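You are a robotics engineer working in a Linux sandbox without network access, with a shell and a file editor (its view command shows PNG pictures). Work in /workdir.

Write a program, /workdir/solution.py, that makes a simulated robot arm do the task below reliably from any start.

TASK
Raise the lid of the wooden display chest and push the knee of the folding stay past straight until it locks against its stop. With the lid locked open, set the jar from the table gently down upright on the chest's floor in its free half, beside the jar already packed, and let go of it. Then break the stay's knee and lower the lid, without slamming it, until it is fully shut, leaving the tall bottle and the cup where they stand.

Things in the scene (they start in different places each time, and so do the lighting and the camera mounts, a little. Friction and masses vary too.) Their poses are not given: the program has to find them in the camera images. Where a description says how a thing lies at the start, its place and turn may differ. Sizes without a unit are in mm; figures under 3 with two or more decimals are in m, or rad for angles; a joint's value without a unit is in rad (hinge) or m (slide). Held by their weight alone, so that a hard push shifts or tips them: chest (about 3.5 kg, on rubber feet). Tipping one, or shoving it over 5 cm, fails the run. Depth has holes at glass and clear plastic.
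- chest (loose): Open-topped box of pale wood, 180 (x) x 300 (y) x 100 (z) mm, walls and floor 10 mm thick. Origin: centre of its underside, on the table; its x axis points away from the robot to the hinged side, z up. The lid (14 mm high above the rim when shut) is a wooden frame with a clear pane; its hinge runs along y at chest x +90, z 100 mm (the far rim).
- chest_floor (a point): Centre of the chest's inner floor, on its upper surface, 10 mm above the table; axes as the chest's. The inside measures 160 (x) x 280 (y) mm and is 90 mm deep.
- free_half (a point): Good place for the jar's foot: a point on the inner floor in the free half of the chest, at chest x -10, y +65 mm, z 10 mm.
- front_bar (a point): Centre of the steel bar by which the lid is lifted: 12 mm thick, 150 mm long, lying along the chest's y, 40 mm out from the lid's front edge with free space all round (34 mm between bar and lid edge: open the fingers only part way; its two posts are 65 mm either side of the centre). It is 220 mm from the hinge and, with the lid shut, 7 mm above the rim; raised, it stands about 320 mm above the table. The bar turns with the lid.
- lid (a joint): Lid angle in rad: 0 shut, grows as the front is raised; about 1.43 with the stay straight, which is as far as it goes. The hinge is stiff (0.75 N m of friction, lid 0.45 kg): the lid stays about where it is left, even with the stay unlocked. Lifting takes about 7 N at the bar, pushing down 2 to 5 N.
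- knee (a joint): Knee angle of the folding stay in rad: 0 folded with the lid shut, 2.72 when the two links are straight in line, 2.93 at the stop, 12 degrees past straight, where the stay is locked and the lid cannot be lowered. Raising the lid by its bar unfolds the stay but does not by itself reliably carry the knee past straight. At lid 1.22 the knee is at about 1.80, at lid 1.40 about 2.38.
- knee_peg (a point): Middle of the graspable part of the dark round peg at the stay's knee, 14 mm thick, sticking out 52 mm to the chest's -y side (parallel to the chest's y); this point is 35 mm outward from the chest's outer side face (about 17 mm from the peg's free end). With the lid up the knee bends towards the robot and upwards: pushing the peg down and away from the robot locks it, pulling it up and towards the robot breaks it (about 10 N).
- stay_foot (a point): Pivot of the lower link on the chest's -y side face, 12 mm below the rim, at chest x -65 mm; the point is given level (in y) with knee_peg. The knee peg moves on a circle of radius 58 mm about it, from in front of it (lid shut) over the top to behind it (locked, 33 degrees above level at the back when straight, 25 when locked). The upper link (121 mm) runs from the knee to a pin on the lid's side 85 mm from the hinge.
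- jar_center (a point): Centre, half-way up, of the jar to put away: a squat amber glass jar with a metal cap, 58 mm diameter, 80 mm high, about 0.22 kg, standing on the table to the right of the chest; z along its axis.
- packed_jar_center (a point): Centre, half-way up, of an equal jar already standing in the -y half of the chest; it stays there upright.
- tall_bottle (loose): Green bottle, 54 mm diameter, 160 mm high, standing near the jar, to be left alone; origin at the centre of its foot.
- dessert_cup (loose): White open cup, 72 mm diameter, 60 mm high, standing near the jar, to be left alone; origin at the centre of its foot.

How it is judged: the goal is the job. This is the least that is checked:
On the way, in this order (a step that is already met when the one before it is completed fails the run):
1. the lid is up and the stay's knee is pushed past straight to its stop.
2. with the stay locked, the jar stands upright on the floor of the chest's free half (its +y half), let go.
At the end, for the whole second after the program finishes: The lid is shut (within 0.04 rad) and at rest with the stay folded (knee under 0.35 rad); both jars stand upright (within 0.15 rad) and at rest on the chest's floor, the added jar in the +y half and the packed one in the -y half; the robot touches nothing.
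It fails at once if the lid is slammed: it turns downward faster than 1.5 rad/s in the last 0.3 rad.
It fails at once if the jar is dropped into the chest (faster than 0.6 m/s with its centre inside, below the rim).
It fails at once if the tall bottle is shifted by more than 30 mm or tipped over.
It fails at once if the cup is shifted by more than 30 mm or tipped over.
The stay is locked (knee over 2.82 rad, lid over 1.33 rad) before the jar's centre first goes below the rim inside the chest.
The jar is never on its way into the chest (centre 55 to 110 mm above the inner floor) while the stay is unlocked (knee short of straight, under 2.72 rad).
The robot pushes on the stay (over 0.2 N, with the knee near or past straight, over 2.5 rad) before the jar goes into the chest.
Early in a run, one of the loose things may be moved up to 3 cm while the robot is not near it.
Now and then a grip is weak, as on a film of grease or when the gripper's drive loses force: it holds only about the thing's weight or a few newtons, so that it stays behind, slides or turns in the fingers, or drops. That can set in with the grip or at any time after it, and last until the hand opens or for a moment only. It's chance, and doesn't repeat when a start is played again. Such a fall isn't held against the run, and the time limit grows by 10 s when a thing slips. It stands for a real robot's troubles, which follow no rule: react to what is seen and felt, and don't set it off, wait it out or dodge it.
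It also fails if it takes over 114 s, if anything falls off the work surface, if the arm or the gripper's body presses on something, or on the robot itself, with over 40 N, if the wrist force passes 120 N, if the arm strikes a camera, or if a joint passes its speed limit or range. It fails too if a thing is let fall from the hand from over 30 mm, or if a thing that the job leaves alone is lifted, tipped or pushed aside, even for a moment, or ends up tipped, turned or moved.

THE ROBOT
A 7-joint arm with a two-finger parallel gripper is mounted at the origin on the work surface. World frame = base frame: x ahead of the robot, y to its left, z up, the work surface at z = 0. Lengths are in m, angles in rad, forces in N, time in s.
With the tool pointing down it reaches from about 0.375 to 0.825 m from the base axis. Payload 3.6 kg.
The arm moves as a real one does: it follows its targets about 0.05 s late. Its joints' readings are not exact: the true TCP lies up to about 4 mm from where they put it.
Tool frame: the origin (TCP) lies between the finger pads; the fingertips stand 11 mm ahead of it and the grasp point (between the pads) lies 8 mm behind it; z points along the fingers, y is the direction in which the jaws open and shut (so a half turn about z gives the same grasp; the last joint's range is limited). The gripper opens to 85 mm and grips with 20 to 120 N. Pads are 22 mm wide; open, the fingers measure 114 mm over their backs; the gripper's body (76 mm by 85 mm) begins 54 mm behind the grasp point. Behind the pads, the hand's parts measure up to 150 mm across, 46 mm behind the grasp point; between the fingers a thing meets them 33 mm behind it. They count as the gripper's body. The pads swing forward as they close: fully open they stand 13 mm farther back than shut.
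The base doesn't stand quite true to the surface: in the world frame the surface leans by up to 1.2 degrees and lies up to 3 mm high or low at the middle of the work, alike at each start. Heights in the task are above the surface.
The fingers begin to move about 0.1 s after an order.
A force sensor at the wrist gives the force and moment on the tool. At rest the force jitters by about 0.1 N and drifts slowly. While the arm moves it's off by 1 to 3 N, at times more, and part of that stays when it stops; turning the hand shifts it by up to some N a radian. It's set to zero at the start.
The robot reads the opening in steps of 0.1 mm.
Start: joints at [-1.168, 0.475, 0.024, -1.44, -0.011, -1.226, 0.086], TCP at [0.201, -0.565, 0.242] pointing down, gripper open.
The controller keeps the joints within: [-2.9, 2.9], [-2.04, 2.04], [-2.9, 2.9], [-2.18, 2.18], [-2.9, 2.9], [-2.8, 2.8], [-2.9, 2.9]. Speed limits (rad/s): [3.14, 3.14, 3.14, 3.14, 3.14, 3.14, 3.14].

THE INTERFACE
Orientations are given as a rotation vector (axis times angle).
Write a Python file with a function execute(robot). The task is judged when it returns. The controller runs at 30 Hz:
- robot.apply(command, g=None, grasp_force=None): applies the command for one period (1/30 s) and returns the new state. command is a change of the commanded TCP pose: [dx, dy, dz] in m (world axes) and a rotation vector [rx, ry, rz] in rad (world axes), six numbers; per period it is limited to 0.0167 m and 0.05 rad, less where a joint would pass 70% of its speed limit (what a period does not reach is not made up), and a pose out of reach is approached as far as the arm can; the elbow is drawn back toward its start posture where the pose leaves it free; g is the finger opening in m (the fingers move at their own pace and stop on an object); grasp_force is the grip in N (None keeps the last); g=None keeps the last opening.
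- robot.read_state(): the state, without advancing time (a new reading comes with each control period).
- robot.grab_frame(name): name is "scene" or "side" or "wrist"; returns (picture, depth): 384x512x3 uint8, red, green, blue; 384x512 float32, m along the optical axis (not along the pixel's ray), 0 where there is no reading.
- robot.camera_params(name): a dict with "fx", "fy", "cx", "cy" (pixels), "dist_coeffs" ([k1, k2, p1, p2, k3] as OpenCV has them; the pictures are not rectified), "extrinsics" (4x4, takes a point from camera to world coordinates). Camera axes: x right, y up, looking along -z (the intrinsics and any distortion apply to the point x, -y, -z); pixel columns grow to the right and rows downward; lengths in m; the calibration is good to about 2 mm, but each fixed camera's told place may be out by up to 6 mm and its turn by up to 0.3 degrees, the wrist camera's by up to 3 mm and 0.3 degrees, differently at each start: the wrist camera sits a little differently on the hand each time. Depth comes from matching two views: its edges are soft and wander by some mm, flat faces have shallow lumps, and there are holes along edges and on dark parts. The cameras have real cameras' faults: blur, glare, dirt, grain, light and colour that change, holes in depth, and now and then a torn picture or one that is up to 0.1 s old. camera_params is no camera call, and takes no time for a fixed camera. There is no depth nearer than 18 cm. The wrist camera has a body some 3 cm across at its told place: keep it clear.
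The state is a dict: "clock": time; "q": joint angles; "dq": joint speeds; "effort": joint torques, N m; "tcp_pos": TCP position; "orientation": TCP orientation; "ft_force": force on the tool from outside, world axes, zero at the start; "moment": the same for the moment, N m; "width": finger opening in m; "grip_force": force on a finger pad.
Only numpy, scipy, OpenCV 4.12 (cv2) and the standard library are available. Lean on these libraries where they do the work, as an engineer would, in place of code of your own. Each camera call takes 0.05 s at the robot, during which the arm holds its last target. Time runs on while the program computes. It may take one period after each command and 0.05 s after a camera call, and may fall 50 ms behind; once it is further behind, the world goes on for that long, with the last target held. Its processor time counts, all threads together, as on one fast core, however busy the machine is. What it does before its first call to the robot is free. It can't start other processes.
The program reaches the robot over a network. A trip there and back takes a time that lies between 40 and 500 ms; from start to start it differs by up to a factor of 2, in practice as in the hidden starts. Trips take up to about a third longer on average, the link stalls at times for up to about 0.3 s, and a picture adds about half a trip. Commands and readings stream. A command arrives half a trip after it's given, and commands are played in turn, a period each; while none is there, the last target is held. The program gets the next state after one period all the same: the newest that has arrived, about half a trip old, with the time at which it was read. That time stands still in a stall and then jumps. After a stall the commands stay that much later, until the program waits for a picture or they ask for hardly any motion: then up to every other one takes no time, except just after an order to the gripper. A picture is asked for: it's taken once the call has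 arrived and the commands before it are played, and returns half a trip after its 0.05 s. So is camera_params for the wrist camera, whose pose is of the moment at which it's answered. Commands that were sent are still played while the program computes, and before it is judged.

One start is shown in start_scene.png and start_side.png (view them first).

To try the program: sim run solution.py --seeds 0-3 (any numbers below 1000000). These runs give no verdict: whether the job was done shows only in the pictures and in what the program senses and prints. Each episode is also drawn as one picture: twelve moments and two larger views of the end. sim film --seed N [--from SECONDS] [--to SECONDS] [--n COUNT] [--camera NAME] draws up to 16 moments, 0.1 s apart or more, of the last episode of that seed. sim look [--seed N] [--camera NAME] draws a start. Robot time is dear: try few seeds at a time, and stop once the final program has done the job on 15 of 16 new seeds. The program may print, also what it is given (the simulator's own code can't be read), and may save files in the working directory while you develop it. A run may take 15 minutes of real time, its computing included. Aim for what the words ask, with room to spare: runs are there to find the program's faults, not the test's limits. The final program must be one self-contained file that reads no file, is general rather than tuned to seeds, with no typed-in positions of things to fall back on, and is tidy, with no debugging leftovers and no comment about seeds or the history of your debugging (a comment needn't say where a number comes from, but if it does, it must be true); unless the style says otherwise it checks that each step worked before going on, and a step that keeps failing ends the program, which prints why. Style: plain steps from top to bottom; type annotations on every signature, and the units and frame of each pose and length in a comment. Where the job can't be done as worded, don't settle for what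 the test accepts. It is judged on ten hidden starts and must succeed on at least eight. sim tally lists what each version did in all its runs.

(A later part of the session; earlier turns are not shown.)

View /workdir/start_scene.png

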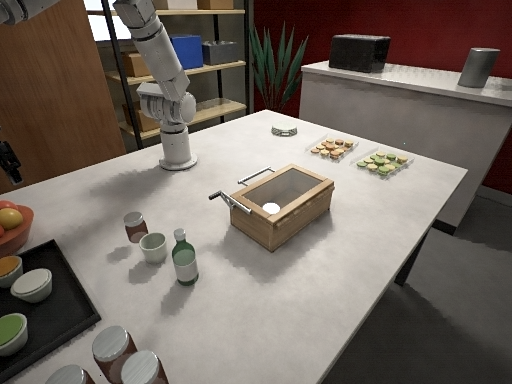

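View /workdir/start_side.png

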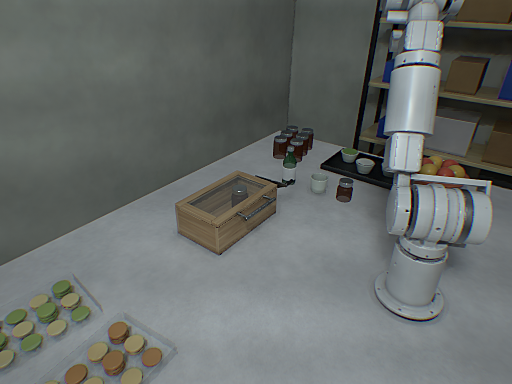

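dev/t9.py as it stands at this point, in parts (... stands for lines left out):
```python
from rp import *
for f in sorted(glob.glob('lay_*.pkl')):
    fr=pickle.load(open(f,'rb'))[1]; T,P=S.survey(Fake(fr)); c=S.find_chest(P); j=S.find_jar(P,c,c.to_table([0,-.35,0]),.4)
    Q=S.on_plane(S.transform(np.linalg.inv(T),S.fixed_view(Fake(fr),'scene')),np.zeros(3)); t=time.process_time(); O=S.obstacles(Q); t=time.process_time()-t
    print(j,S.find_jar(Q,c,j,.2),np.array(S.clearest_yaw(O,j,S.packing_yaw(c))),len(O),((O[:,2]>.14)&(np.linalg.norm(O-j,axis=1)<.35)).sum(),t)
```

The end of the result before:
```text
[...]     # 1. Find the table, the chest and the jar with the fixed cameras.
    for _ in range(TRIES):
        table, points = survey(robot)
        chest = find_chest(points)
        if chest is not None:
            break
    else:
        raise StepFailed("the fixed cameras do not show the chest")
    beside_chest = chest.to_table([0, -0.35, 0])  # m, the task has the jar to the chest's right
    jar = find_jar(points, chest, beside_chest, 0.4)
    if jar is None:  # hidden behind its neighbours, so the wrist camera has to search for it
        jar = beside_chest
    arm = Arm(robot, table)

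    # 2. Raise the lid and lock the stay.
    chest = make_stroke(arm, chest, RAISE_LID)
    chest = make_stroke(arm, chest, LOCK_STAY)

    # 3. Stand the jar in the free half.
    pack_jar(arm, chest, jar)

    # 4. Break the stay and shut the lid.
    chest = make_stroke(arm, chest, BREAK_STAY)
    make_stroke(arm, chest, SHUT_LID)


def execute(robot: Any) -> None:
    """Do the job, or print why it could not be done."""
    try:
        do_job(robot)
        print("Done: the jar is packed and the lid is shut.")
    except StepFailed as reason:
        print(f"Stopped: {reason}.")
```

```bash
cd /workdir && cp solution.py dev/v2.py && cat > solution.py <<'E'
"""Open the display chest, lock its stay, pack the jar, break the stay and shut the lid.

The steps are in do_job() at the end. Lengths are in m, angles in rad, forces in N, times in s.

Frames:
  world  the robot's base frame, in which the robot reports and is commanded.
  table  the world frame levelled to the measured work surface (z = 0 on it).
  chest  origin at the centre of the chest's underside, x to the hinged side, z up.
A hand pose is [x, y, z, yaw] of the TCP in the table frame, with the fingers pointing down;
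yaw is the heading of the tool's x axis, on which side the wrist camera sits.
"""
from collections import deque
from typing import Any, Iterable, NamedTuple

import cv2
import numpy as np
from scipy.optimize import least_squares
from scipy.spatial.transform import Rotation

Array = np.ndarray

RATE = 30  # control periods per s
TRIES = 4  # attempts at a step before giving up
WORK_RADIUS = 0.9  # m from the base axis, within which things are looked for
UP = np.array([0.0, 0.0, 1.0, 0.0])  # moves a hand pose 1 m up

# The chest, in the chest frame (m).
HINGE = np.array([0.090, 0.100])  # x, z
STAY_FOOT = np.array([-0.065, 0.088])  # x, z
BAR = np.array([-0.220, 0.007])  # x, z from the hinge, lid shut
STAY_PIN = np.array([-0.085, 0.007])  # x, z from the hinge, lid shut
LOWER_LINK, UPPER_LINK = 0.058, 0.121  # lengths
PEG_Y = -0.188  # where the fingers take the peg
FREE_HALF = np.array([-0.010, 0.065, 0.010])  # x, y, z for the jar's foot
KNEE_STRAIGHT, KNEE_STOP = 2.712, 2.93  # rad

# The jar (m).
JAR_RADIUS, JAR_HEIGHT = 0.029, 0.080
JAR_SEARCH = 0.2  # how far from its expected place it is looked for
JAR_GRIP_Z = 0.052  # TCP above its foot
CARRY_Z = 0.19  # its foot above the table when carried: clear of the 0.16 m bottle

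# The hand.
OPEN, JAR_RELEASE, PART_OPEN = 0.085, 0.074, 0.034  # m, finger openings
JAR_HELD, ROD_HELD = 0.045, 0.007  # m, under this opening the jar, or the bar or peg, is not in the fingers
ROD_GRIP_DEPTH = 0.010  # m, TCP below the axis of the bar or the peg
HOVER = 0.085  # m, TCP above the bar or the peg, from where the wrist camera has depth on it
VIEW_Z = 0.26  # m, TCP above the table when looking for the jar
GRIP = 25.0  # N
FEEL_SPEED = 0.007  # m/s, when feeling for a stop
GIVE = 0.0004  # m/s per N, how fast the hand gives way to a force across a swing
WRIST_RANGE = 2.55  # rad, how far yaw may differ from the TCP's bearing from the base
# Boxes round the open hand (m): tool x from and to, half-width along tool y, underside above the TCP.
HAND_PARTS = (
    (-0.014, 0.014, 0.060, -0.018),  # fingers
    (-0.020, 0.020, 0.076, 0.020),  # finger linkage
    (-0.040, 0.040, 0.045, 0.050),  # body
    (0.040, 0.098, 0.045, 0.095),  # camera
)


class StepFailed(Exception):
    """A step keeps failing or cannot be done; the message says why."""


# ------------------------------------------------------------------ geometry

def unit(angle: float) -> Array:
    """Unit vector in a plane, `angle` rad from its first axis."""
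    return np.array([np.cos(angle), np.sin(angle)])


def heading(vector: Array) -> float:
    """Angle (rad) of a vector's first two components."""
    return float(np.arctan2(vector[1], vector[0]))


def length(x: Array, y: Array) -> Array:
    """Lengths of vectors in a plane."""
    return np.sqrt(x * x + y * y)


def turn_xy(points: Array, angle: float) -> Array:
    """Points (..., 3) turned by `angle` rad about z."""
    cos, sin = unit(angle)
    return points @ np.array([[cos, sin, 0], [-sin, cos, 0], [0, 0, 1]])


def transform(matrix: Array, points: Array) -> Array:
    """Points (m) taken to another frame by a 4x4 matrix."""
    return points @ matrix[:3, :3].T + matrix[:3, 3]


def box_distance(x: Array, y: Array, z: Array, half_size: tuple[float, float, float]) -> Array:
    """Signed distance (m) from points to a box about their origin, along the axis where it is greatest."""
    return np.maximum(np.maximum(np.abs(x) - half_size[0], np.abs(y) - half_size[1]), np.abs(z) - half_size[2])


def line_distance(x: Array, y: Array, start: Array, end: Array) -> Array:
    """Distance (m) from points in a plane to a line segment in it."""
    x, y, (dx, dy) = x - start[0], y - start[1], end - start
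    share = np.clip((x * dx + y * dy) / (dx * dx + dy * dy), 0, 1)
    return length(x - share * dx, y - share * dy)


# ------------------------------------------------------ the model of the chest

def on_lid(point: Array, lid: float) -> Array:
    """Chest (x, z) in m, at a lid angle (rad), of a point given from the hinge with the lid shut."""
    return HINGE + length(*point) * unit(heading(point) - lid)


def stay_angles(knee: float) -> tuple[float, float]:
    """Lid angle, and the lower link's angle from chest +x towards +z, at a knee angle (all rad)."""
    span = np.array([LOWER_LINK, 0.0]) + UPPER_LINK * unit(knee - KNEE_STRAIGHT)  # m, foot to pin, along the link
    to_foot = STAY_FOOT - HINGE
    a, b, c = length(*to_foot), length(*STAY_PIN), length(*span)
    at_hinge = np.arccos(np.clip((a * a + b * b - c * c) / (2 * a * b), -1, 1))
    lid = float(at_hinge - (heading(to_foot) - heading(STAY_PIN)) % (2 * np.pi))
    return lid, heading(on_lid(STAY_PIN, lid) - STAY_FOOT) - heading(span)


class Chest(NamedTuple):
    """The chest's origin (m) and yaw (rad) in the table frame, and its knee angle (rad)."""

    x: float
    y: float
    z: float
    yaw: float
    knee: float

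    @property
    def lid(self) -> float:
        """Lid angle (rad)."""
        return stay_angles(self.knee)[0]

    def to_table(self, points: Array) -> Array:
        """Chest frame to table frame (m)."""
        return turn_xy(points, self.yaw) + self[:3]

    def to_chest(self, points: Array) -> Array:
        """Table frame to chest frame (m)."""
        return turn_xy(points - self[:3], -self.yaw)

    def outside_by(self, points: Array) -> Array:
        """How far (m) table-frame points lie outside the chest's footprint; negative over it."""
        return box_distance(*self.to_chest(points).T, (0.09, 0.15, np.inf))

    def distance(self, points: Array) -> Array:
        """Signed distance (m) from table-frame points to the opaque parts of the chest."""
        lid, link = stay_angles(self.knee)
        peg = STAY_FOOT + LOWER_LINK * unit(link)  # m, chest x, z
        x, y, z = np.ascontiguousarray(self.to_chest(points).T)
        # The lid's parts are placed in (u, w): the (x, z) from the hinge that they have when it is shut.
        u = (x - HINGE[0]) * np.cos(lid) - (z - HINGE[1]) * np.sin(lid)
        w = (x - HINGE[0]) * np.sin(lid) + (z - HINGE[1]) * np.cos(lid)
        walls = np.maximum(box_distance(x, y, z - 0.05, (0.09, 0.15, 0.05)),
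                           -box_distance(x, y, z - 0.11, (0.08, 0.14, 0.10)))
        frame = np.maximum(box_distance(u + 0.09, y, w - 0.007, (0.09, 0.15, 0.007)),
                           -box_distance(u + 0.09, y, w, (0.064, 0.124, np.inf)))
        bar = np.maximum(length(u - BAR[0], w - BAR[1]) - 0.006, np.abs(y) - 0.075)
        posts = np.maximum(length(np.abs(y) - 0.065, w - BAR[1]) - 0.004, np.abs(u + 0.2) - 0.02)
        upper_link = length(line_distance(x, z, peg, on_lid(STAY_PIN, lid)), y + 0.158) - 0.0035
        lower_link = length(line_distance(x, z, peg, STAY_FOOT), y + 0.165) - 0.0035
        knee_peg = np.maximum(length(x - peg[0], z - peg[1]) - 0.007, np.abs(y + 0.182) - 0.02)
        return np.minimum.reduce([walls, frame, bar, posts, upper_link, lower_link, knee_peg])


class Handle(NamedTuple):
    """A rod along the chest's y that swings about a pivot, in the chest frame."""

    pivot: Array  # m, x and z
    radius: float  # m
    angle: float  # rad, from +x towards +z
    y: float  # m, where it is taken

    def hand_pose(self, chest: Chest) -> Array:
        """The hand pose with the TCP on the rod's axis and the jaws across it."""
        x, z = self.pivot + self.radius * unit(self.angle)
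        return np.r_[chest.to_table(np.array([x, self.y, z])), chest.yaw - np.pi / 2]


def handle_of(joint: str, angle: float) -> Handle:
    """The bar for the joint "lid", or the peg for "knee", with that joint at `angle` rad."""
    if joint == "lid":
        return Handle(HINGE, float(length(*BAR)), heading(BAR) - angle, 0.0)
    return Handle(STAY_FOOT, LOWER_LINK, stay_angles(angle)[1], PEG_Y)


# ---------------------------------------------------------------- perception

def depth_points(depth: Array, camera: dict[str, Any]) -> Array:
    """Camera-frame points (m) of a depth picture, without lone pixels and those smeared at edges."""
    window = np.ones((3, 3), np.uint8)
    spread = cv2.dilate(depth, window) - cv2.erode(np.where(depth > 0, depth, np.float32(99)), window)
    supported = cv2.blur((depth > 0).astype(np.float32), (3, 3)) > 0.5
    rows, cols = np.nonzero((depth > 0) & supported & (spread < 0.035 * depth))
    if len(rows) == 0:
        return np.empty((0, 3))
    matrix = np.array([[camera["fx"], 0, camera["cx"]], [0, camera["fy"], camera["cy"]], [0, 0, 1]])
    pixels = np.c_[cols, rows].astype(np.float32)[:, None]
    rays = cv2.undistortPoints(pixels, matrix, np.asarray(camera["dist_coeffs"]))[:, 0]
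    return np.c_[rays[:, 0], -rays[:, 1], -np.ones(len(rays))] * depth[rows, cols, None]


def thin(points: Array, count: int) -> Array:
    """At most `count` of the points, in random order."""
    return points[np.random.default_rng(0).choice(len(points), min(count, len(points)), replace=False)]


def fixed_view(robot: Any, name: str) -> Array:
    """World-frame points (m) that a fixed camera sees in the work area ahead of the robot."""
    camera = robot.camera_params(name)
    points = transform(camera["extrinsics"], depth_points(robot.grab_frame(name)[1], camera))
    return points[(points[:, 0] > 0.15) & (length(*points[:, :2].T) < WORK_RADIUS)]


def fit_surface(points: Array) -> Array:
    """The work surface as [a, b, c] of the plane z = a x + b y + c, in the points' frame (m)."""
    points = thin(points, 4000)
    terms, plane = np.c_[points[:, :2], np.ones(len(points))], np.zeros(3)
    for tolerance in (0.03, 0.012, 0.006, 0.004):  # m
        near = np.abs(terms @ plane - points[:, 2]) < tolerance
        plane = np.linalg.lstsq(terms[near], points[near, 2], rcond=None)[0]
    return plane


def on_plane(points: Array, plane: Array) -> Array:
    """A camera's points (m), shifted in z so that the work surface in them is the plane [a, b, c]."""
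    lift = np.c_[points[:, :2], np.ones(len(points))] @ (plane - fit_surface(points))
    return points + lift[:, None] * (0, 0, 1)


def survey(robot: Any) -> tuple[Array, Array]:
    """The table frame (4x4, table to world), and the points (m) that the fixed cameras see in it."""
    views = [fixed_view(robot, name) for name in ("scene", "side")]
    a, b, c = plane = np.mean([fit_surface(view) for view in views], axis=0)
    table = np.eye(4)
    table[:3, :3], table[2, 3] = Rotation.from_rotvec([b, -a, 0]).as_matrix(), c
    return table, transform(np.linalg.inv(table), np.vstack([on_plane(view, plane) for view in views]))


def top_view(points: Array, cell: float) -> Array:
    """Grid of `cell` m over table x (rows) and y, from -WORK_RADIUS on: 1 where a point lies."""
    size = round(2 * WORK_RADIUS / cell)
    counts = np.histogram2d(points[:, 0], points[:, 1], size, [(-WORK_RADIUS, WORK_RADIUS)] * 2)[0]
    return (counts > 0).astype(np.float32)


def coverage(grid: Array, shape: Array) -> Array:
    """The share of a shape's cells that a top view fills, with the shape centred on each cell."""
    return cv2.filter2D(grid, -1, (shape / shape.sum()).astype(np.float32))


def peak(scores: Array, cell: float) -> tuple[float, float, float]:
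    """The best score on a top view's grid of `cell` m, and its table x and y (m)."""
    _, score, _, (col, row) = cv2.minMaxLoc(scores)
    return score, (row + 0.5) * cell - WORK_RADIUS, (col + 0.5) * cell - WORK_RADIUS


def find_chest(points: Array) -> Chest | None:
    """Rough pose of the shut chest among table-frame points (m), from the top of its lid's frame."""
    cell = 0.008  # m
    grid = top_view(points[np.abs(points[:, 2] - 0.114) < 0.009], cell)
    cells = np.mgrid[-25:26, -25:26, 0:1].T[0] * cell
    matches = []
    for yaw in np.arange(-0.8, 0.8, 0.05):
        edge = box_distance(*turn_xy(cells, -yaw).T, (0.09, 0.15, np.inf))
        matches.append((*peak(coverage(grid, (edge < 0) & (edge > -0.026)), cell), yaw))
    score, x, y, yaw = max(matches)
    return Chest(x, y, 0.0, yaw, 0.0) if score > 0.5 else None


def compare(chest: Chest, points: Array, eye: Array) -> tuple[Array, Array]:
    """For points seen from `eye` (table frame, m): the distance (m) to the chest's nearest face,
    and whether that face is turned to the eye (1) or away from it (-1)."""
    to_eye = (eye - points) / np.linalg.norm(eye - points, axis=-1, keepdims=True)
    here, nearer = chest.distance(points), chest.distance(points + 0.002 * to_eye)
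    return np.abs(here), np.clip((nearer - here) / 0.0005, -1, 1)


def agreement(chest: Chest, points: Array, eye: Array) -> Array:
    """Share of the points (table frame, m) on faces that `eye` can see, less those on hidden faces."""
    miss, facing = compare(chest, points, eye)
    return np.mean(np.clip(1 - miss / 0.008, 0, 1) * facing, axis=0)


def with_best_knee(chest: Chest, points: Array, eye: Array) -> Chest:
    """The chest with the knee angle that best explains the points (table frame, m) off its box."""
    off_box = box_distance(*(chest.to_chest(points) - (0, 0, 0.05)).T, (0.09, 0.15, 0.05)) > 0.004
    if not off_box.any():
        return chest
    sample = points[off_box][:500]
    options = [chest, *(chest._replace(knee=knee) for knee in np.arange(0, 3.05, 0.05))]
    return options[np.argmax([agreement(option, sample, eye) for option in options])]


def refined(chest: Chest, points: Array, eye: Array, tolerance: float) -> Chest:
    """The chest after least squares on its visible faces; points over `tolerance` m off count less."""
    miss, facing = compare(chest, points, eye)
    sample = points[(miss < 5 * tolerance) & (facing > 0)]
    if len(sample) < 100:
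        return chest

    def distances(values: Array) -> Array:
        """Signed distances (m) of the sample from the chest with these fields."""
        return Chest(*values).distance(sample)

    bounds = ([-np.inf, -np.inf, chest.z - 0.004, -np.inf, -0.04], [np.inf, np.inf, chest.z + 0.004, np.inf, 3.2])
    return Chest(*least_squares(distances, chest, bounds=bounds, loss="cauchy", f_scale=tolerance,
                                x_scale=[1, 1, 1, 6, 20], xtol=1e-4, max_nfev=8).x)


def fit_chest(points: Array, eye: Array, guess: Chest) -> Chest | None:
    """The chest fitted to the points seen from `eye` (table frame, m): near the guess, at any knee angle."""
    points = thin(points, 40000)
    surface = points[(np.abs(points[:, 2]) < 0.02) & (guess.outside_by(points) > 0.02)]
    near = points[box_distance(*(guess.to_chest(points) - (-0.02, -0.02, 0.205)).T, (0.15, 0.21, 0.135)) < 0]
    if min(len(surface), len(near)) < 500:
        return None

    # Level the view about the camera, and stand the chest on the surface as this view has it.
    a, b, c = fit_surface(surface - (*eye[:2], 0))
    points = eye + Rotation.from_rotvec([-b, a, 0]).apply(near[:2500] - eye)
    start = with_best_knee(guess._replace(z=c), points, eye)

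    # Refine both the guess and the best place round it, and finish the better of the two.
    shifts = np.mgrid[-5:6, -5:6, 0:1].reshape(3, -1).T * 0.007  # m
    x, y, _ = start[:3] + shifts[agreement(start, points[:200] - shifts[:, None], eye).argmax()]
    options = [refined(chest, points[:800], eye, 0.004) for chest in (start, start._replace(x=x, y=y))]
    best = options[np.argmax([agreement(option, points, eye) for option in options])]
    best = refined(with_best_knee(best, points, eye), points[:800], eye, 0.003)
    best = refined(best, points, eye, 0.0015)
    miss, facing = compare(best, points, eye)
    return best if np.sum((miss < 0.003) & (facing > -0.5)) > 0.75 * max(np.sum(miss < 0.015), 500) else None


def find_jar(points: Array, chest: Chest, near: Array, reach: float) -> Array | None:
    """Foot of the jar to be packed, if its cap shows it upright within `reach` m of `near`.

    It may stand on the table, or in the chest outside the packed jar's half. All in the table frame (m).
    """
    points = points[(np.abs(points[:, 2] - JAR_HEIGHT) < 0.045) & (length(*(points - near)[:, :2].T) < reach)]
    local, inside = chest.to_chest(points), chest.outside_by(points) < 0
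    keep = (np.abs(chest.distance(points)) > 0.006) & ~(inside & (local[:, 1] < -0.025))
    at_cap_height = keep & (np.abs(local[:, 2] - FREE_HALF[2] * inside - JAR_HEIGHT) < 0.008)

    # The cap is a disc at its height with nothing close round it.
    cell = 0.005  # m
    radius = length(*np.mgrid[-9:10, -9:10]) * cell
    disc, ring = radius < JAR_RADIUS - 0.003, (radius > JAR_RADIUS + 0.006) & (radius < 0.045)
    score, x, y = peak(coverage(top_view(points[at_cap_height], cell), disc)
                       - coverage(top_view(points[keep], cell), ring), cell)
    if score < 0.35:
        return None
    cap = points[at_cap_height & (length(points[:, 0] - x, points[:, 1] - y) < JAR_RADIUS + 0.008)]
    top = np.percentile(cap[:, 2], 50, method="nearest")
    flat_mm = 1000 * cap[np.abs(cap[:, 2] - top) < 0.003, :2]
    x_mm, y_mm = cv2.minEnclosingCircle(flat_mm.astype(np.float32))[0]
    return np.array([x_mm / 1000, y_mm / 1000, top - JAR_HEIGHT])


def obstacles(points: Array, chest: Chest) -> Array:
    """Points (table frame, m) on the things seen between the table and the hand, and along the lid's top."""
    cube = 0.006  # m; a cube with a single point in it is taken for noise
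    points = points[(points[:, 2] > 0.03) & (points[:, 2] < VIEW_Z - 0.05)]
    cubes, counts = np.unique(np.round(points / cube).astype(int), axis=0, return_counts=True)
    x, z = on_lid(BAR, chest.lid)
    return np.vstack([cube * cubes[counts > 1], chest.to_table(np.linspace((x, -0.15, z), (x, 0.15, z), 31))])


def clearest_yaw(things: Array, jar: Array, wanted: float) -> tuple[float, float]:
    """Yaw (rad) near `wanted` for gripping the jar clear of `things` (table frame, m), and the room left (m)."""
    apart = length(*(things - jar)[:, :2].T)
    things = things[(apart > JAR_RADIUS + 0.014) & (apart < 0.16)]
    unseen = np.where(things[:, 2] > 0.13, 0.01, 0.0)  # m; glass gives no depth, and a bottle is wider than its cap
    yaws, rooms = heading(jar) + np.linspace(-WRIST_RANGE, WRIST_RANGE, 52), []
    for yaw in yaws:
        x, y, z = np.ascontiguousarray(turn_xy(things - jar - (0, 0, JAR_GRIP_Z), -yaw).T)
        # Each part comes down from above, so its box is drawn 2 m high.
        gaps = [box_distance(x - (back + front) / 2, y, z - underside - 1, ((front - back) / 2, half_width, 1))
                for back, front, half_width, underside in HAND_PARTS]
        rooms.append(np.min(np.array(gaps) - unseen, initial=0.1))
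    best = np.argmax(np.minimum(rooms, 0.025) - 0.003 * np.abs(yaws - wanted))
    return yaws[best], rooms[best]


# -------------------------------------------------------------------- motion

def ease(share: Array) -> Array:
    """Smooth step from 0 to 1, at rest at both ends; its peak slope is 1.5."""
    share = np.clip(share, 0, 1)
    return share * share * (3 - 2 * share)


def at_height(pose: Array, z: float) -> Array:
    """A hand pose raised or lowered to `z` m above the table."""
    return np.r_[pose[:2], z, pose[3]]


class Arm:
    """The robot, commanded by hand poses."""

    def __init__(self, robot: Any, table: Array) -> None:
        """Take over the resting robot; `table` is 4x4, table to world."""
        self.robot = robot
        self.from_world = np.linalg.inv(table)  # 4x4, world to table
        self.lean = Rotation.from_matrix(table[:3, :3])  # table axes to world axes
        self.camera = robot.camera_params("wrist")
        self.state = robot.read_state()
        tool = self.tool_frame()
        self.hand_eye = np.linalg.inv(tool) @ self.from_world @ self.camera["extrinsics"]  # 4x4, camera to tool
        self.pose = np.r_[tool[:3, 3], heading(tool[:, 0])]  # the hand pose last commanded
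        self.forces = deque([self.state["ft_force"]], maxlen=8)  # N, world axes, the latest readings
        self.no_contact = self.forces[0]  # N, world axes
        self.held = 0.0  # m, the opening under which the gripped thing is lost
        self.realign()

    def tool_frame(self) -> Array:
        """The reported tool frame (4x4, tool to table)."""
        frame = np.eye(4)
        frame[:3, :3] = Rotation.from_rotvec(self.state["orientation"]).as_matrix()
        frame[:3, 3] = self.state["tcp_pos"]
        return self.from_world @ frame

    def camera_frame(self) -> Array:
        """The wrist camera's frame (4x4, camera to table)."""
        return self.tool_frame() @ self.hand_eye

    def position(self) -> Array:
        """The reported TCP (table frame, m)."""
        return transform(self.from_world, self.state["tcp_pos"])

    def zero_force(self) -> None:
        """Take the present wrist force as no contact."""
        self.no_contact = np.mean(self.forces, axis=0)

    def force(self) -> Array:
        """Contact force on the hand (N, table axes), with single spikes removed."""
        return self.lean.inv().apply(np.median(list(self.forces)[-3:], axis=0) - self.no_contact)

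    def lost_load(self) -> bool:
        """Whether the fingers have closed past the thing that they gripped."""
        return self.state["width"] < self.held

    def report(self, text: str) -> None:
        """Print a line of progress."""
        print(f"{self.state['clock']:5.1f} s  {text}")

    def send(self, shift: Array, turn: Array, opening: float | None = None) -> None:
        """Command one period's shift (m) and rotation vector (rad), table axes, and a finger opening (m)."""
        self.state = self.robot.apply(self.lean.apply([shift, turn]).ravel(), g=opening, grasp_force=GRIP)
        self.forces.append(self.state["ft_force"])

    def step(self, pose: Array, opening: float | None = None) -> None:
        """Command a nearby hand pose for one period, and a finger opening (m)."""
        change, self.pose = pose - self.pose, pose
        self.send(change[:3], np.array([0, 0, change[3]]), opening)

    def hold(self, seconds: float) -> None:
        """Keep the hand where it is."""
        for _ in range(round(seconds * RATE)):
            self.step(self.pose)

    def realign(self) -> None:
        """At rest, take out the drift between the relative commands and the reported pose."""
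        self.pose = np.r_[self.position(), self.pose[3]]
        wanted = Rotation.from_euler("xz", [np.pi, self.pose[3]])
        error = (wanted * Rotation.from_matrix(self.tool_frame()[:3, :3]).inv()).as_rotvec()  # rad, table axes
        for _ in range(3):
            self.send(np.zeros(3), error / 3)

    def follow(self, poses: Iterable[Array], limit: float) -> bool:
        """Command one hand pose a period; stop and return False on over `limit` N or a lost load."""
        for pose in poses:
            self.step(pose)
            if np.linalg.norm(self.force()) > limit or self.lost_load():
                return False
        return True

    def move(self, *poses: Array, speed: float, limit: float) -> bool:
        """Follow a way through hand poses, with rounded corners, at up to `speed` m/s and `limit` N."""
        way = np.array([self.pose, *poses])
        legs = np.diff(way, axis=0)
        lengths = np.linalg.norm(legs[:, :3], axis=1)  # m
        wrist_turns = legs[:, 3] - np.diff(np.arctan2(way[:, 1], way[:, 0]))  # rad
        durations = np.maximum.reduce([1.5 * lengths / speed, 2.2 * np.sqrt(lengths) + 0.1,
                                       1.05 * np.abs(legs[:, 3]), 0.9 * np.abs(wrist_turns)])  # s
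        overlaps = 0.35 * np.minimum(durations[:-1], durations[1:])
        begins = np.r_[0, np.cumsum(durations[:-1] - overlaps)]
        times = np.arange(1, (begins[-1] + durations[-1]) * RATE + 1)[:, None] / RATE
        return self.follow(self.pose + ease((times - begins) / durations) @ legs, limit)

    def travel(self, *poses: Array, speed: float = 0.35) -> None:
        """Move the empty hand through hand poses at up to `speed` m/s, on a way that should be free."""
        if not self.move(*poses, speed=speed, limit=25.0):
            self.back_off()
            raise StepFailed("the hand met something on its way")

    def lower(self, distance: float, speed: float, limit: float) -> bool:
        """Follow a way `distance` m straight down at a steady `speed` m/s and up to `limit` N."""
        return self.follow(np.linspace(self.pose, self.pose - distance * UP, int(RATE * distance / speed)), limit)

    def arrive(self, limit: float) -> bool:
        """Wait for the readings to catch up with the commands; False on over `limit` N or a lost load."""
        for _ in range(RATE):
            if not self.follow([self.pose], limit):
                return False
            if np.linalg.norm(self.position() - self.pose[:3]) < 0.003:
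                break
        return self.follow([self.pose] * 4, limit)

    def reach_down(self, grasp: Array, entry: float) -> bool:
        """Go down to the hand pose `grasp`; False if the fingers land on something.

        The readings come late, so the hand first waits `entry` m above it, where the fingertips
        have only just passed the thing's top and cannot press hard on it.
        """
        free = (self.move(grasp + (entry + 0.025) * UP, grasp + entry * UP, speed=0.18, limit=8.0)
                and self.arrive(8.0) and self.move(grasp, speed=0.05, limit=8.0) and self.arrive(8.0))
        if not free:
            self.back_off()
        return free

    def back_off(self) -> None:
        """Take back the commands that the hand had not yet followed at the last reading."""
        for pose in np.linspace(self.pose, np.r_[self.position(), self.pose[3]], 9)[1:]:
            self.step(pose)
        self.hold(0.4)

    def fingers(self, opening: float) -> None:
        """Move the fingers to `opening` m and wait until they are there or have stopped."""
        self.held = 0.0
        self.step(self.pose, opening)
        ordered, before = self.state["clock"], self.state["width"]
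        widths = deque([before], maxlen=4)
        while self.state["clock"] < ordered + 1.5:
            clock = self.state["clock"]
            self.step(self.pose)
            if self.state["clock"] > clock:  # a stalled link repeats the old reading
                widths.append(self.state["width"])
            if np.ptp(widths) < 0.0005 and (abs(widths[-1] - before) > 0.003 or abs(before - opening) < 0.003):
                return

    def grip(self, held: float) -> bool:
        """Close the fingers; True if they stop on a thing thicker than `held` m."""
        self.fingers(0.0)
        self.held = held
        return not self.lost_load()

    def look(self) -> Array:
        """Come to rest and return the table-frame points (m) that the wrist camera sees."""
        self.hold(0.4)
        depth = self.robot.grab_frame("wrist")[1]
        self.state = self.robot.read_state()
        points = transform(self.camera_frame(), depth_points(depth, self.camera))
        self.realign()
        self.zero_force()
        return points


# ------------------------------------------------------- the lid and the stay

class Stroke(NamedTuple):
    """One movement of a joint of the chest by its handle."""

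    name: str
    joint: str  # "lid" or "knee"
    opening: bool  # whether the joint's angle is to grow
    target: float  # rad, the joint's angle to swing to
    enough: float  # rad, the joint must be seen beyond this afterwards
    speed: float  # m/s, at most
    limit: float  # N, resistance at which the swing is broken off
    feel: float = 0.0  # m, how far beyond the target the hand feels for the joint's stop
    stop: float = 0.0  # N, resistance that shows the stop


def look_at_chest(arm: Arm, chest: Chest) -> Chest:
    """Measure the chest from where the hand is."""
    for _ in range(TRIES):
        points = arm.look()
        seen = fit_chest(points, arm.camera_frame()[:3, 3], chest)
        if seen is not None:
            return seen
    raise StepFailed("the wrist camera cannot make out the chest")


def hover_over(arm: Arm, chest: Chest, joint: str) -> Chest:
    """Bring the hand over a joint's handle, and measure the chest from there."""
    for _ in range(TRIES):
        expected = handle_of(joint, getattr(chest, joint)).hand_pose(chest)
        goal = expected + HOVER * UP
        height = max(goal[2], arm.pose[2])  # m above the table
        arm.step(arm.pose, PART_OPEN)
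        arm.travel(at_height(arm.pose, height), at_height(goal, height), goal)
        chest = look_at_chest(arm, chest)
        if np.linalg.norm((handle_of(joint, getattr(chest, joint)).hand_pose(chest) - expected)[:3]) < 0.02:
            return chest
    raise StepFailed("the chest is seen in a different place each time")


def swing(arm: Arm, chest: Chest, handle: Handle, stroke: Stroke) -> None:
    """Carry the gripped handle round its pivot, giving way along the radius.

    Ends early if the handle leaves the fingers or resists too much.
    """
    def outward(angle: float) -> Array:
        """Unit vector (table axes) from the pivot to the handle at an angle (rad)."""
        return turn_xy(np.array([np.cos(angle), 0, np.sin(angle)]), chest.yaw)

    # The handle's angle (rad) in each period: the swing, a short rest, then feeling for the stop.
    sense = -1 if stroke.opening else 1
    sweep = max(sense * (handle_of(stroke.joint, stroke.target).angle - handle.angle), 0.0)
    periods = int(RATE * max(1.5 * handle.radius * sweep / stroke.speed, 0.4))
    way = handle.angle + sense * sweep * ease(np.arange(1, periods + 9) / periods)
    feeling = way[-1] + sense * np.arange(0, stroke.feel, FEEL_SPEED / RATE) / handle.radius
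    limits = np.r_[np.full(len(way), stroke.limit), np.full(len(feeling), stroke.stop)]  # N

    pivot = arm.pose[:3] - handle.radius * outward(handle.angle)  # m, table frame, of the TCP's arc
    for angle, limit in zip(np.r_[way, feeling], limits):
        arm.step(np.r_[pivot + handle.radius * outward(angle), arm.pose[3]])
        reached = heading(turn_xy(arm.position() - pivot, -chest.yaw)[::2])  # rad, at the force's reading
        force = arm.force()
        radial = force @ outward(reached)
        pivot += GIVE / RATE * (radial - np.clip(radial, -2.0, 2.0)) * outward(reached)
        if -force @ outward(reached + sense * np.pi / 2) > limit or arm.lost_load():
            return


def make_stroke(arm: Arm, chest: Chest, stroke: Stroke) -> Chest:
    """Take the handle, swing it and let go, until the joint is seen to have gone far enough."""
    for _ in range(TRIES):
        chest = hover_over(arm, chest, stroke.joint)
        handle = handle_of(stroke.joint, getattr(chest, stroke.joint))
        if arm.reach_down(handle.hand_pose(chest) - ROD_GRIP_DEPTH * UP, entry=0.023) and arm.grip(ROD_HELD):
            swing(arm, chest, handle, stroke)
        if arm.lost_load():
            arm.report(f"{stroke.name}: the handle is not in the fingers")
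        arm.fingers(PART_OPEN)
        arm.travel(arm.pose + (HOVER + ROD_GRIP_DEPTH) * UP)
        chest = look_at_chest(arm, chest)
        arm.report(f"{stroke.name}: lid at {chest.lid:.3f} rad, knee at {chest.knee:.2f} rad")
        if (getattr(chest, stroke.joint) > stroke.enough) == stroke.opening:
            return chest
    raise StepFailed(f"could not {stroke.name} in {TRIES} tries")


# ------------------------------------------------------------------- the jar

def way_round_lid(chest: Chest, start: Array, goal: Array) -> list[Array]:
    """Hand poses from `start` to `goal`, at the goal's height, that pass in front of the raised lid."""
    right_of_chest = [chest.to_chest(pose[:3])[1] < -0.17 for pose in (start, goal)]
    corner = chest.to_table(np.array([-0.06, -0.2, 0]))  # m, table frame, off the front right corner
    if right_of_chest[0] == right_of_chest[1]:
        return [goal]
    return [np.r_[corner[:2], goal[2], (start[3] + goal[3]) / 2], goal]


def viewpoint(chest: Chest, position: Array, yaw: float) -> Array:
    """Hand pose with `yaw` rad for looking down on a table-frame position (m), clear of the raised lid."""
    x, y, _ = chest.to_chest(position)
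    if abs(y) < 0.17:
        x = min(x, -0.045)
    return np.r_[chest.to_table(np.array([x, y, 0]))[:2], VIEW_Z, yaw]


def packing_yaw(chest: Chest) -> float:
    """Yaw (rad) in the chest: camera away from the lid and jaws lengthwise, as far as the wrist turns."""
    bearing = heading(chest.to_table(FREE_HALF))
    wanted = chest.yaw + np.copysign(np.pi, bearing - chest.yaw)
    return float(np.clip(wanted, bearing - WRIST_RANGE, bearing + WRIST_RANGE))


def jar_opening(chest: Chest, position: Array) -> float:
    """How wide (m) the fingers open round the jar at a table-frame position (m): less between the walls."""
    return JAR_RELEASE if chest.outside_by(position) < 0 else OPEN


def take_jar(arm: Arm, chest: Chest, jar: Array, things: Array) -> bool:
    """Measure the jar near `jar` from above and grip it, clear of `things` (both table frame, m)."""
    yaw = clearest_yaw(things, jar, packing_yaw(chest))[0]
    for _ in range(TRIES):
        arm.travel(*way_round_lid(chest, arm.pose, viewpoint(chest, jar, yaw)))
        points = arm.look()
        seen = find_jar(points, chest, jar, JAR_SEARCH)
        if seen is not None:
            expected, jar = jar, seen
            if np.linalg.norm(jar - expected) < 0.04:
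                break
    else:
        raise StepFailed("the jar is not seen standing upright")

    yaw, room = clearest_yaw(np.vstack([things, obstacles(points, chest)]), jar, yaw)
    if room < -0.005:  # m; the boxes round the hand are drawn generously
        raise StepFailed("there is no room for the hand round the jar")
    arm.report(f"take the jar at x {jar[0]:.3f}, y {jar[1]:.3f} m, with {1000 * room:.0f} mm of room")
    arm.step(arm.pose, jar_opening(chest, jar))
    arm.travel(np.r_[arm.pose[:3], yaw], np.r_[jar[:2], CARRY_Z, yaw])
    return arm.reach_down(np.r_[jar, yaw] + JAR_GRIP_Z * UP, entry=0.022) and arm.grip(JAR_HELD)


def set_jar_down(arm: Arm, chest: Chest) -> None:
    """Carry the gripped jar to the free half and lower it onto the floor; ends early if it is lost."""
    place = np.r_[chest.to_table(FREE_HALF), packing_yaw(chest)] + JAR_GRIP_Z * UP  # hand pose
    height = CARRY_Z + JAR_GRIP_Z  # m above the table
    way = way_round_lid(chest, arm.pose, at_height(place, height))
    if arm.move(at_height(arm.pose, height), *way, place + 0.08 * UP, speed=0.3, limit=15.0):
        # Go down slowly, as a jar that has slid in the fingers meets the floor early, then feel for the floor.
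        arm.zero_force()
        if arm.lower(0.073, speed=0.035, limit=8.0) and arm.arrive(8.0):
            arm.zero_force()
            arm.lower(0.016, speed=FEEL_SPEED, limit=3.5)
    if arm.lost_load():
        arm.report("the jar slipped out of the fingers")
    elif arm.position()[2] > place[2] + 0.045:
        arm.back_off()
        raise StepFailed("the jar met something on its way, and is still in the hand")


def pack_jar(arm: Arm, chest: Chest, jar: Array) -> None:
    """Put the jar, expected at `jar` (table frame, m), in the chest, until it is seen standing there."""
    for tries in range(TRIES + 1):
        clear = at_height(arm.pose, max(arm.pose[2], 0.14))  # fingertips above the jar and the rim
        arm.travel(clear, viewpoint(chest, arm.pose[:3], arm.pose[3]), speed=0.25)
        points = arm.look()
        seen = find_jar(points, chest, jar, JAR_SEARCH)
        if seen is not None and chest.outside_by(seen) < 0 and chest.to_chest(seen)[1] > JAR_RADIUS:
            arm.report("the jar stands at chest x {:.3f}, y {:.3f}, z {:.3f} m".format(*chest.to_chest(seen)))
            return
        if tries == TRIES:
            raise StepFailed(f"could not pack the jar in {TRIES} tries")

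        scene = on_plane(transform(arm.from_world, fixed_view(arm.robot, "scene")), np.array([0, 0, chest.z]))
        jar = next(place for place in (seen, find_jar(scene, chest, jar, JAR_SEARCH), jar) if place is not None)
        if take_jar(arm, chest, jar, obstacles(np.vstack([points, scene]), chest)):
            set_jar_down(arm, chest)
        jar = arm.position()
        arm.fingers(jar_opening(chest, jar))


# ------------------------------------------------------------------- the job

def do_job(robot: Any) -> None:
    """The steps of the job. Each checks its result, and raises StepFailed if it keeps failing."""
    # 1. Find the table, the chest and the jar with the fixed cameras.
    for _ in range(TRIES):
        table, points = survey(robot)
        chest = find_chest(points)
        if chest is not None:
            break
    else:
        raise StepFailed("the fixed cameras do not show the chest")
    right_of_chest = chest.to_table(np.array([0, -0.35, 0]))  # m, table frame, the middle of the search
    jar = find_jar(points, chest, right_of_chest, reach=0.4)
    if jar is None:  # hidden behind its neighbours, so the wrist camera will search for it from above
        jar = right_of_chest

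    # 2. Go to the chest, keeping far enough from the base for the elbow.
    arm = Arm(robot, table)
    goal = at_height(handle_of("lid", 0.0).hand_pose(chest), VIEW_Z)
    middle = (arm.pose + goal) / 2
    middle[:2] *= max(1.0, 0.42 / length(*middle[:2]))
    arm.travel(middle, goal)

    # 3. Raise the lid, short of its limit, where a push on the bar would tip the chest.
    chest = make_stroke(arm, chest, Stroke("raise the lid", "lid", opening=True, target=1.36, enough=1.25,
                                           speed=0.12, limit=20.0))

    # 4. Push the knee past straight until its stop is felt.
    chest = make_stroke(arm, chest, Stroke("lock the stay", "knee", opening=True, target=KNEE_STOP, enough=2.87,
                                           speed=0.03, limit=25.0, feel=0.016, stop=16.0))

    # 5. Stand the jar in the free half.
    pack_jar(arm, chest, jar)

    # 6. Pull the knee well back from straight.
    chest = make_stroke(arm, chest, Stroke("break the stay", "knee", opening=False, target=1.9, enough=2.25,
                                           speed=0.035, limit=22.0))

    # 7. Lower the lid until the rim is felt.
    make_stroke(arm, chest, Stroke("shut the lid", "lid", opening=False, target=0.035, enough=0.02,
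                                   speed=0.12, limit=16.0, feel=0.025, stop=9.0))


def execute(robot: Any) -> None:
    """Do the job, or print why it could not be done."""
    try:
        do_job(robot)
        print("Done: the jar is packed and the lid is shut.")
    except StepFailed as reason:
        print(f"Stopped: {reason}.")
E
awk 'length>120' solution.py; cd dev; sed -i 's/S.obstacles(Q)/S.obstacles(Q,c)/; s/print(j,/print(np.array(c),j,/' t9.py;  OPENBLAS_NUM_THREADS=1 python3 t9.py; OPENBLAS_NUM_THREADS=1 python3 t8.py logs/8*.pkl logs/7324361.pkl | cut -c1-15,52-
```

```text
[0.608 0.016 0.    0.05  0.   ] [ 0.4802 -0.2683 -0.0008] [ 0.4816 -0.267  -0.0002] [1.8404 0.0262] 1969 10 0.007717696000000052
[ 0.608  0.056  0.    -0.1    0.   ] [ 0.4913 -0.3907 -0.0014] [ 0.4911 -0.3964 -0.0014] [-0.1218  0.0248] 2007 11 0.010789008000000155
[0.504 0.272 0.    0.15  0.   ] [ 0.5066 -0.2511 -0.0024] [ 0.5091 -0.2562 -0.0024] [2.0899 0.0271] 1376 16 0.005557053999999839
[ 0.568  0.04   0.    -0.1    0.   ] [ 0.575  -0.2964 -0.002 ] [ 0.5749 -0.3006 -0.0018] [1.674  0.0285] 1923 7 0.008712506999999814
[ 0.56   0.064  0.    -0.05   0.   ] [ 0.5279 -0.2938  0.    ] [ 0.5346 -0.3072  0.0014] [1.7422 0.0152] 1740 18 0.006965965000000018
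[ 0.576  0.096  0.    -0.05   0.   ] [ 0.5771 -0.3833 -0.0002] [ 0.5763 -0.3891  0.    ] [1.9637 0.0415] 1770 9 0.010094768000000087
[ 0.592  0.16   0.    -0.05   0.   ] [ 0.4511 -0.147  -0.0014] [ 0.4492 -0.1529 -0.0014] [2.2349 0.0721] 1745 13 0.009616676999999907
[0.608 0.152 0.    0.1   0.   ] [ 0.3627 -0.2773 -0.0019] [ 0.3681 -0.2789 -0.0012] [1.8973 0.06  ] 1881 11 0.010094806999999761
[0.576 0.104 0.    0.1   0.   ] [ 0.5441 -0.3325 -0.0015] [ 0.5442 -0.3325 -0.0015] [-1.1985  0.0252] 1508 13 0.008588996000000293
[ 0.576  0.112  0.    -0.1    0.   ] [ 0.4061 -0.2821 -0.0015] [ 0.4115 -0.2872 -0.0008] [1.9429 0.0388] 1678 13 0.010602528000000166
[ 0.552  0.096  0.    -0.1    0.   ] [ 0.5674 -0.2001 -0.0013] [ 0.5711 -0.2059 -0.0012] [2.211  0.0257] 1857 13 0.010926487999999956
[ 0.552  0.008  0.    -0.15   0.   ] [ 0.3953 -0.3156 -0.0027] [ 0.3945 -0.3231 -0.0026] [1.2762 0.0275] 1885 18 0.011770048999999894
[ 0.616  0.04   0.    -0.05   0.   ] [ 0.5773 -0.258  -0.0019] [ 0.5794 -0.2598 -0.0019] [1.0297 0.0281] 1988 15 0.013286189999999642
[0.52  0.168 0.    0.1   0.   ] [ 0.337  -0.328  -0.0018] [ 0.333  -0.3321 -0.001 ] [1.7782 0.033 ] 1473 20 0.009755388000000309
8070797.pkl 2 [076] lid 0.007 [0.0001 0.0001 0.0001 0.0002 0.0003]
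8070797.pkl 3 [971] lid 1.304 [0.0001 0.0001 0.     0.0001 0.0012]
8070797.pkl 4 [227] lid 1.313 [0.0001 0.0001 0.     0.0002 0.0006]
8070797.pkl 5 [155] lid 1.423 [0.     0.0001 0.     0.0001 0.0003]
8070797.pkl 6 [107] lid 1.423 [0.0001 0.0001 0.     0.0003 0.0005]
8128230.pkl 2 [lid 0.005 [0.0001 0.0001 0.0001 0.0003 0.0002]
8128230.pkl 3 [lid 1.341 [0.0001 0.0001 0.     0.0002 0.0022]
8128230.pkl 4 [lid 1.337 [0.0001 0.0001 0.     0.0008 0.0004]
8128230.pkl 5 [lid 1.423 [0.0001 0.0001 0.     0.0008 0.0002]
8128230.pkl 6 [lid 1.425 [0.0001 0.0001 0.     0.0003 0.0003]
8128230.pkl 10  lid 1.425 [0.0001 0.0001 0.     0.0003 0.0004]
8128230.pkl 11  lid 1.323 [0.0001 0.0001 0.     0.0001 0.0019]
8128230.pkl 12  lid 1.327 [0.0002 0.0001 0.     0.0005 0.0028]
8128230.pkl 13  lid 0.009 [0.0001 0.     0.0001 0.0001 0.0003]
8133929.pkl 2 [085] lid 0.008 [0.0001 0.0001 0.0001 0.0005 0.0006]
8133929.pkl 3 [874] lid 1.334 [0.0001 0.0002 0.     0.0001 0.0019]
8133929.pkl 4 [796] lid 1.331 [0.0002 0.0001 0.     0.0004 0.0025]
8133929.pkl 5 [098] lid 1.424 [0.0002 0.0001 0.     0.0012 0.0005]
8133929.pkl 6 [131] lid 1.423 [0.0002 0.0001 0.     0.001  0.0004]
8133929.pkl 10 9138] lid 1.423 [0.0001 0.0001 0.     0.0007 0.0004]
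8133929.pkl 11 0353] lid 1.317 [0.0001 0.0001 0.0001 0.0002 0.0011]
8133929.pkl 12 0416] lid 1.319 [0.0003 0.0001 0.     0.0008 0.0039]
8133929.pkl 13 0092] lid 0.009 [0.0001 0.0001 0.0001 0.0005 0.0004]
8174799.pkl 2 [089] lid 0.008 [0.     0.0001 0.     0.     0.0002]
8174799.pkl 3 [047] lid 1.339 [0.0003 0.0002 0.     0.0004 0.004 ]
8174799.pkl 4 [153] lid 1.342 [0.     0.0001 0.0001 0.0006 0.0022]
8174799.pkl 5 [133] lid 1.423 [0.     0.0001 0.     0.0002 0.0002]
8174799.pkl 6 [094] lid 1.424 [0.0002 0.0001 0.     0.0009 0.0006]
8174799.pkl 13 921 ] lid 1.422 [0.0001 0.0001 0.     0.0006 0.0007]
8174799.pkl 14 0155] lid 1.310 [0.0001 0.0001 0.     0.0004 0.0006]
8174799.pkl 15 0108] lid 1.309 [0.0002 0.0001 0.     0.0009 0.0029]
8174799.pkl 16 01  ] lid 0.010 [0.0001 0.     0.     0.0003 0.0001]
7324361.pkl 2 [lid 0.007 [0.0001 0.0001 0.0007 0.0006 0.0025]
7324361.pkl 3 [lid 1.350 [0.0001 0.0001 0.     0.0001 0.0007]
7324361.pkl 4 [lid 1.356 [0.0001 0.0001 0.     0.0002 0.0005]
7324361.pkl 5 [lid 1.423 [0.     0.0001 0.     0.0002 0.0003]
7324361.pkl 6 [lid 1.422 [0.0001 0.0001 0.     0.0003 0.0009]
7324361.pkl 7 [lid 1.422 [0.     0.     0.     0.0002 0.0002]
7324361.pkl 8 [lid 1.423 [0.0001 0.0001 0.     0.0003 0.0006]
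7324361.pkl 12  lid 1.422 [0.0001 0.0001 0.     0.0005 0.0008]
7324361.pkl 13  lid 1.312 [0.0001 0.0001 0.     0.0003 0.0006]
7324361.pkl 14  lid 1.306 [0.0001 0.0001 0.     0.0001 0.0003]
7324361.pkl 15  lid 0.008 [0.     0.     0.     0.0003 0.0001]
0 344 0.1981649
```

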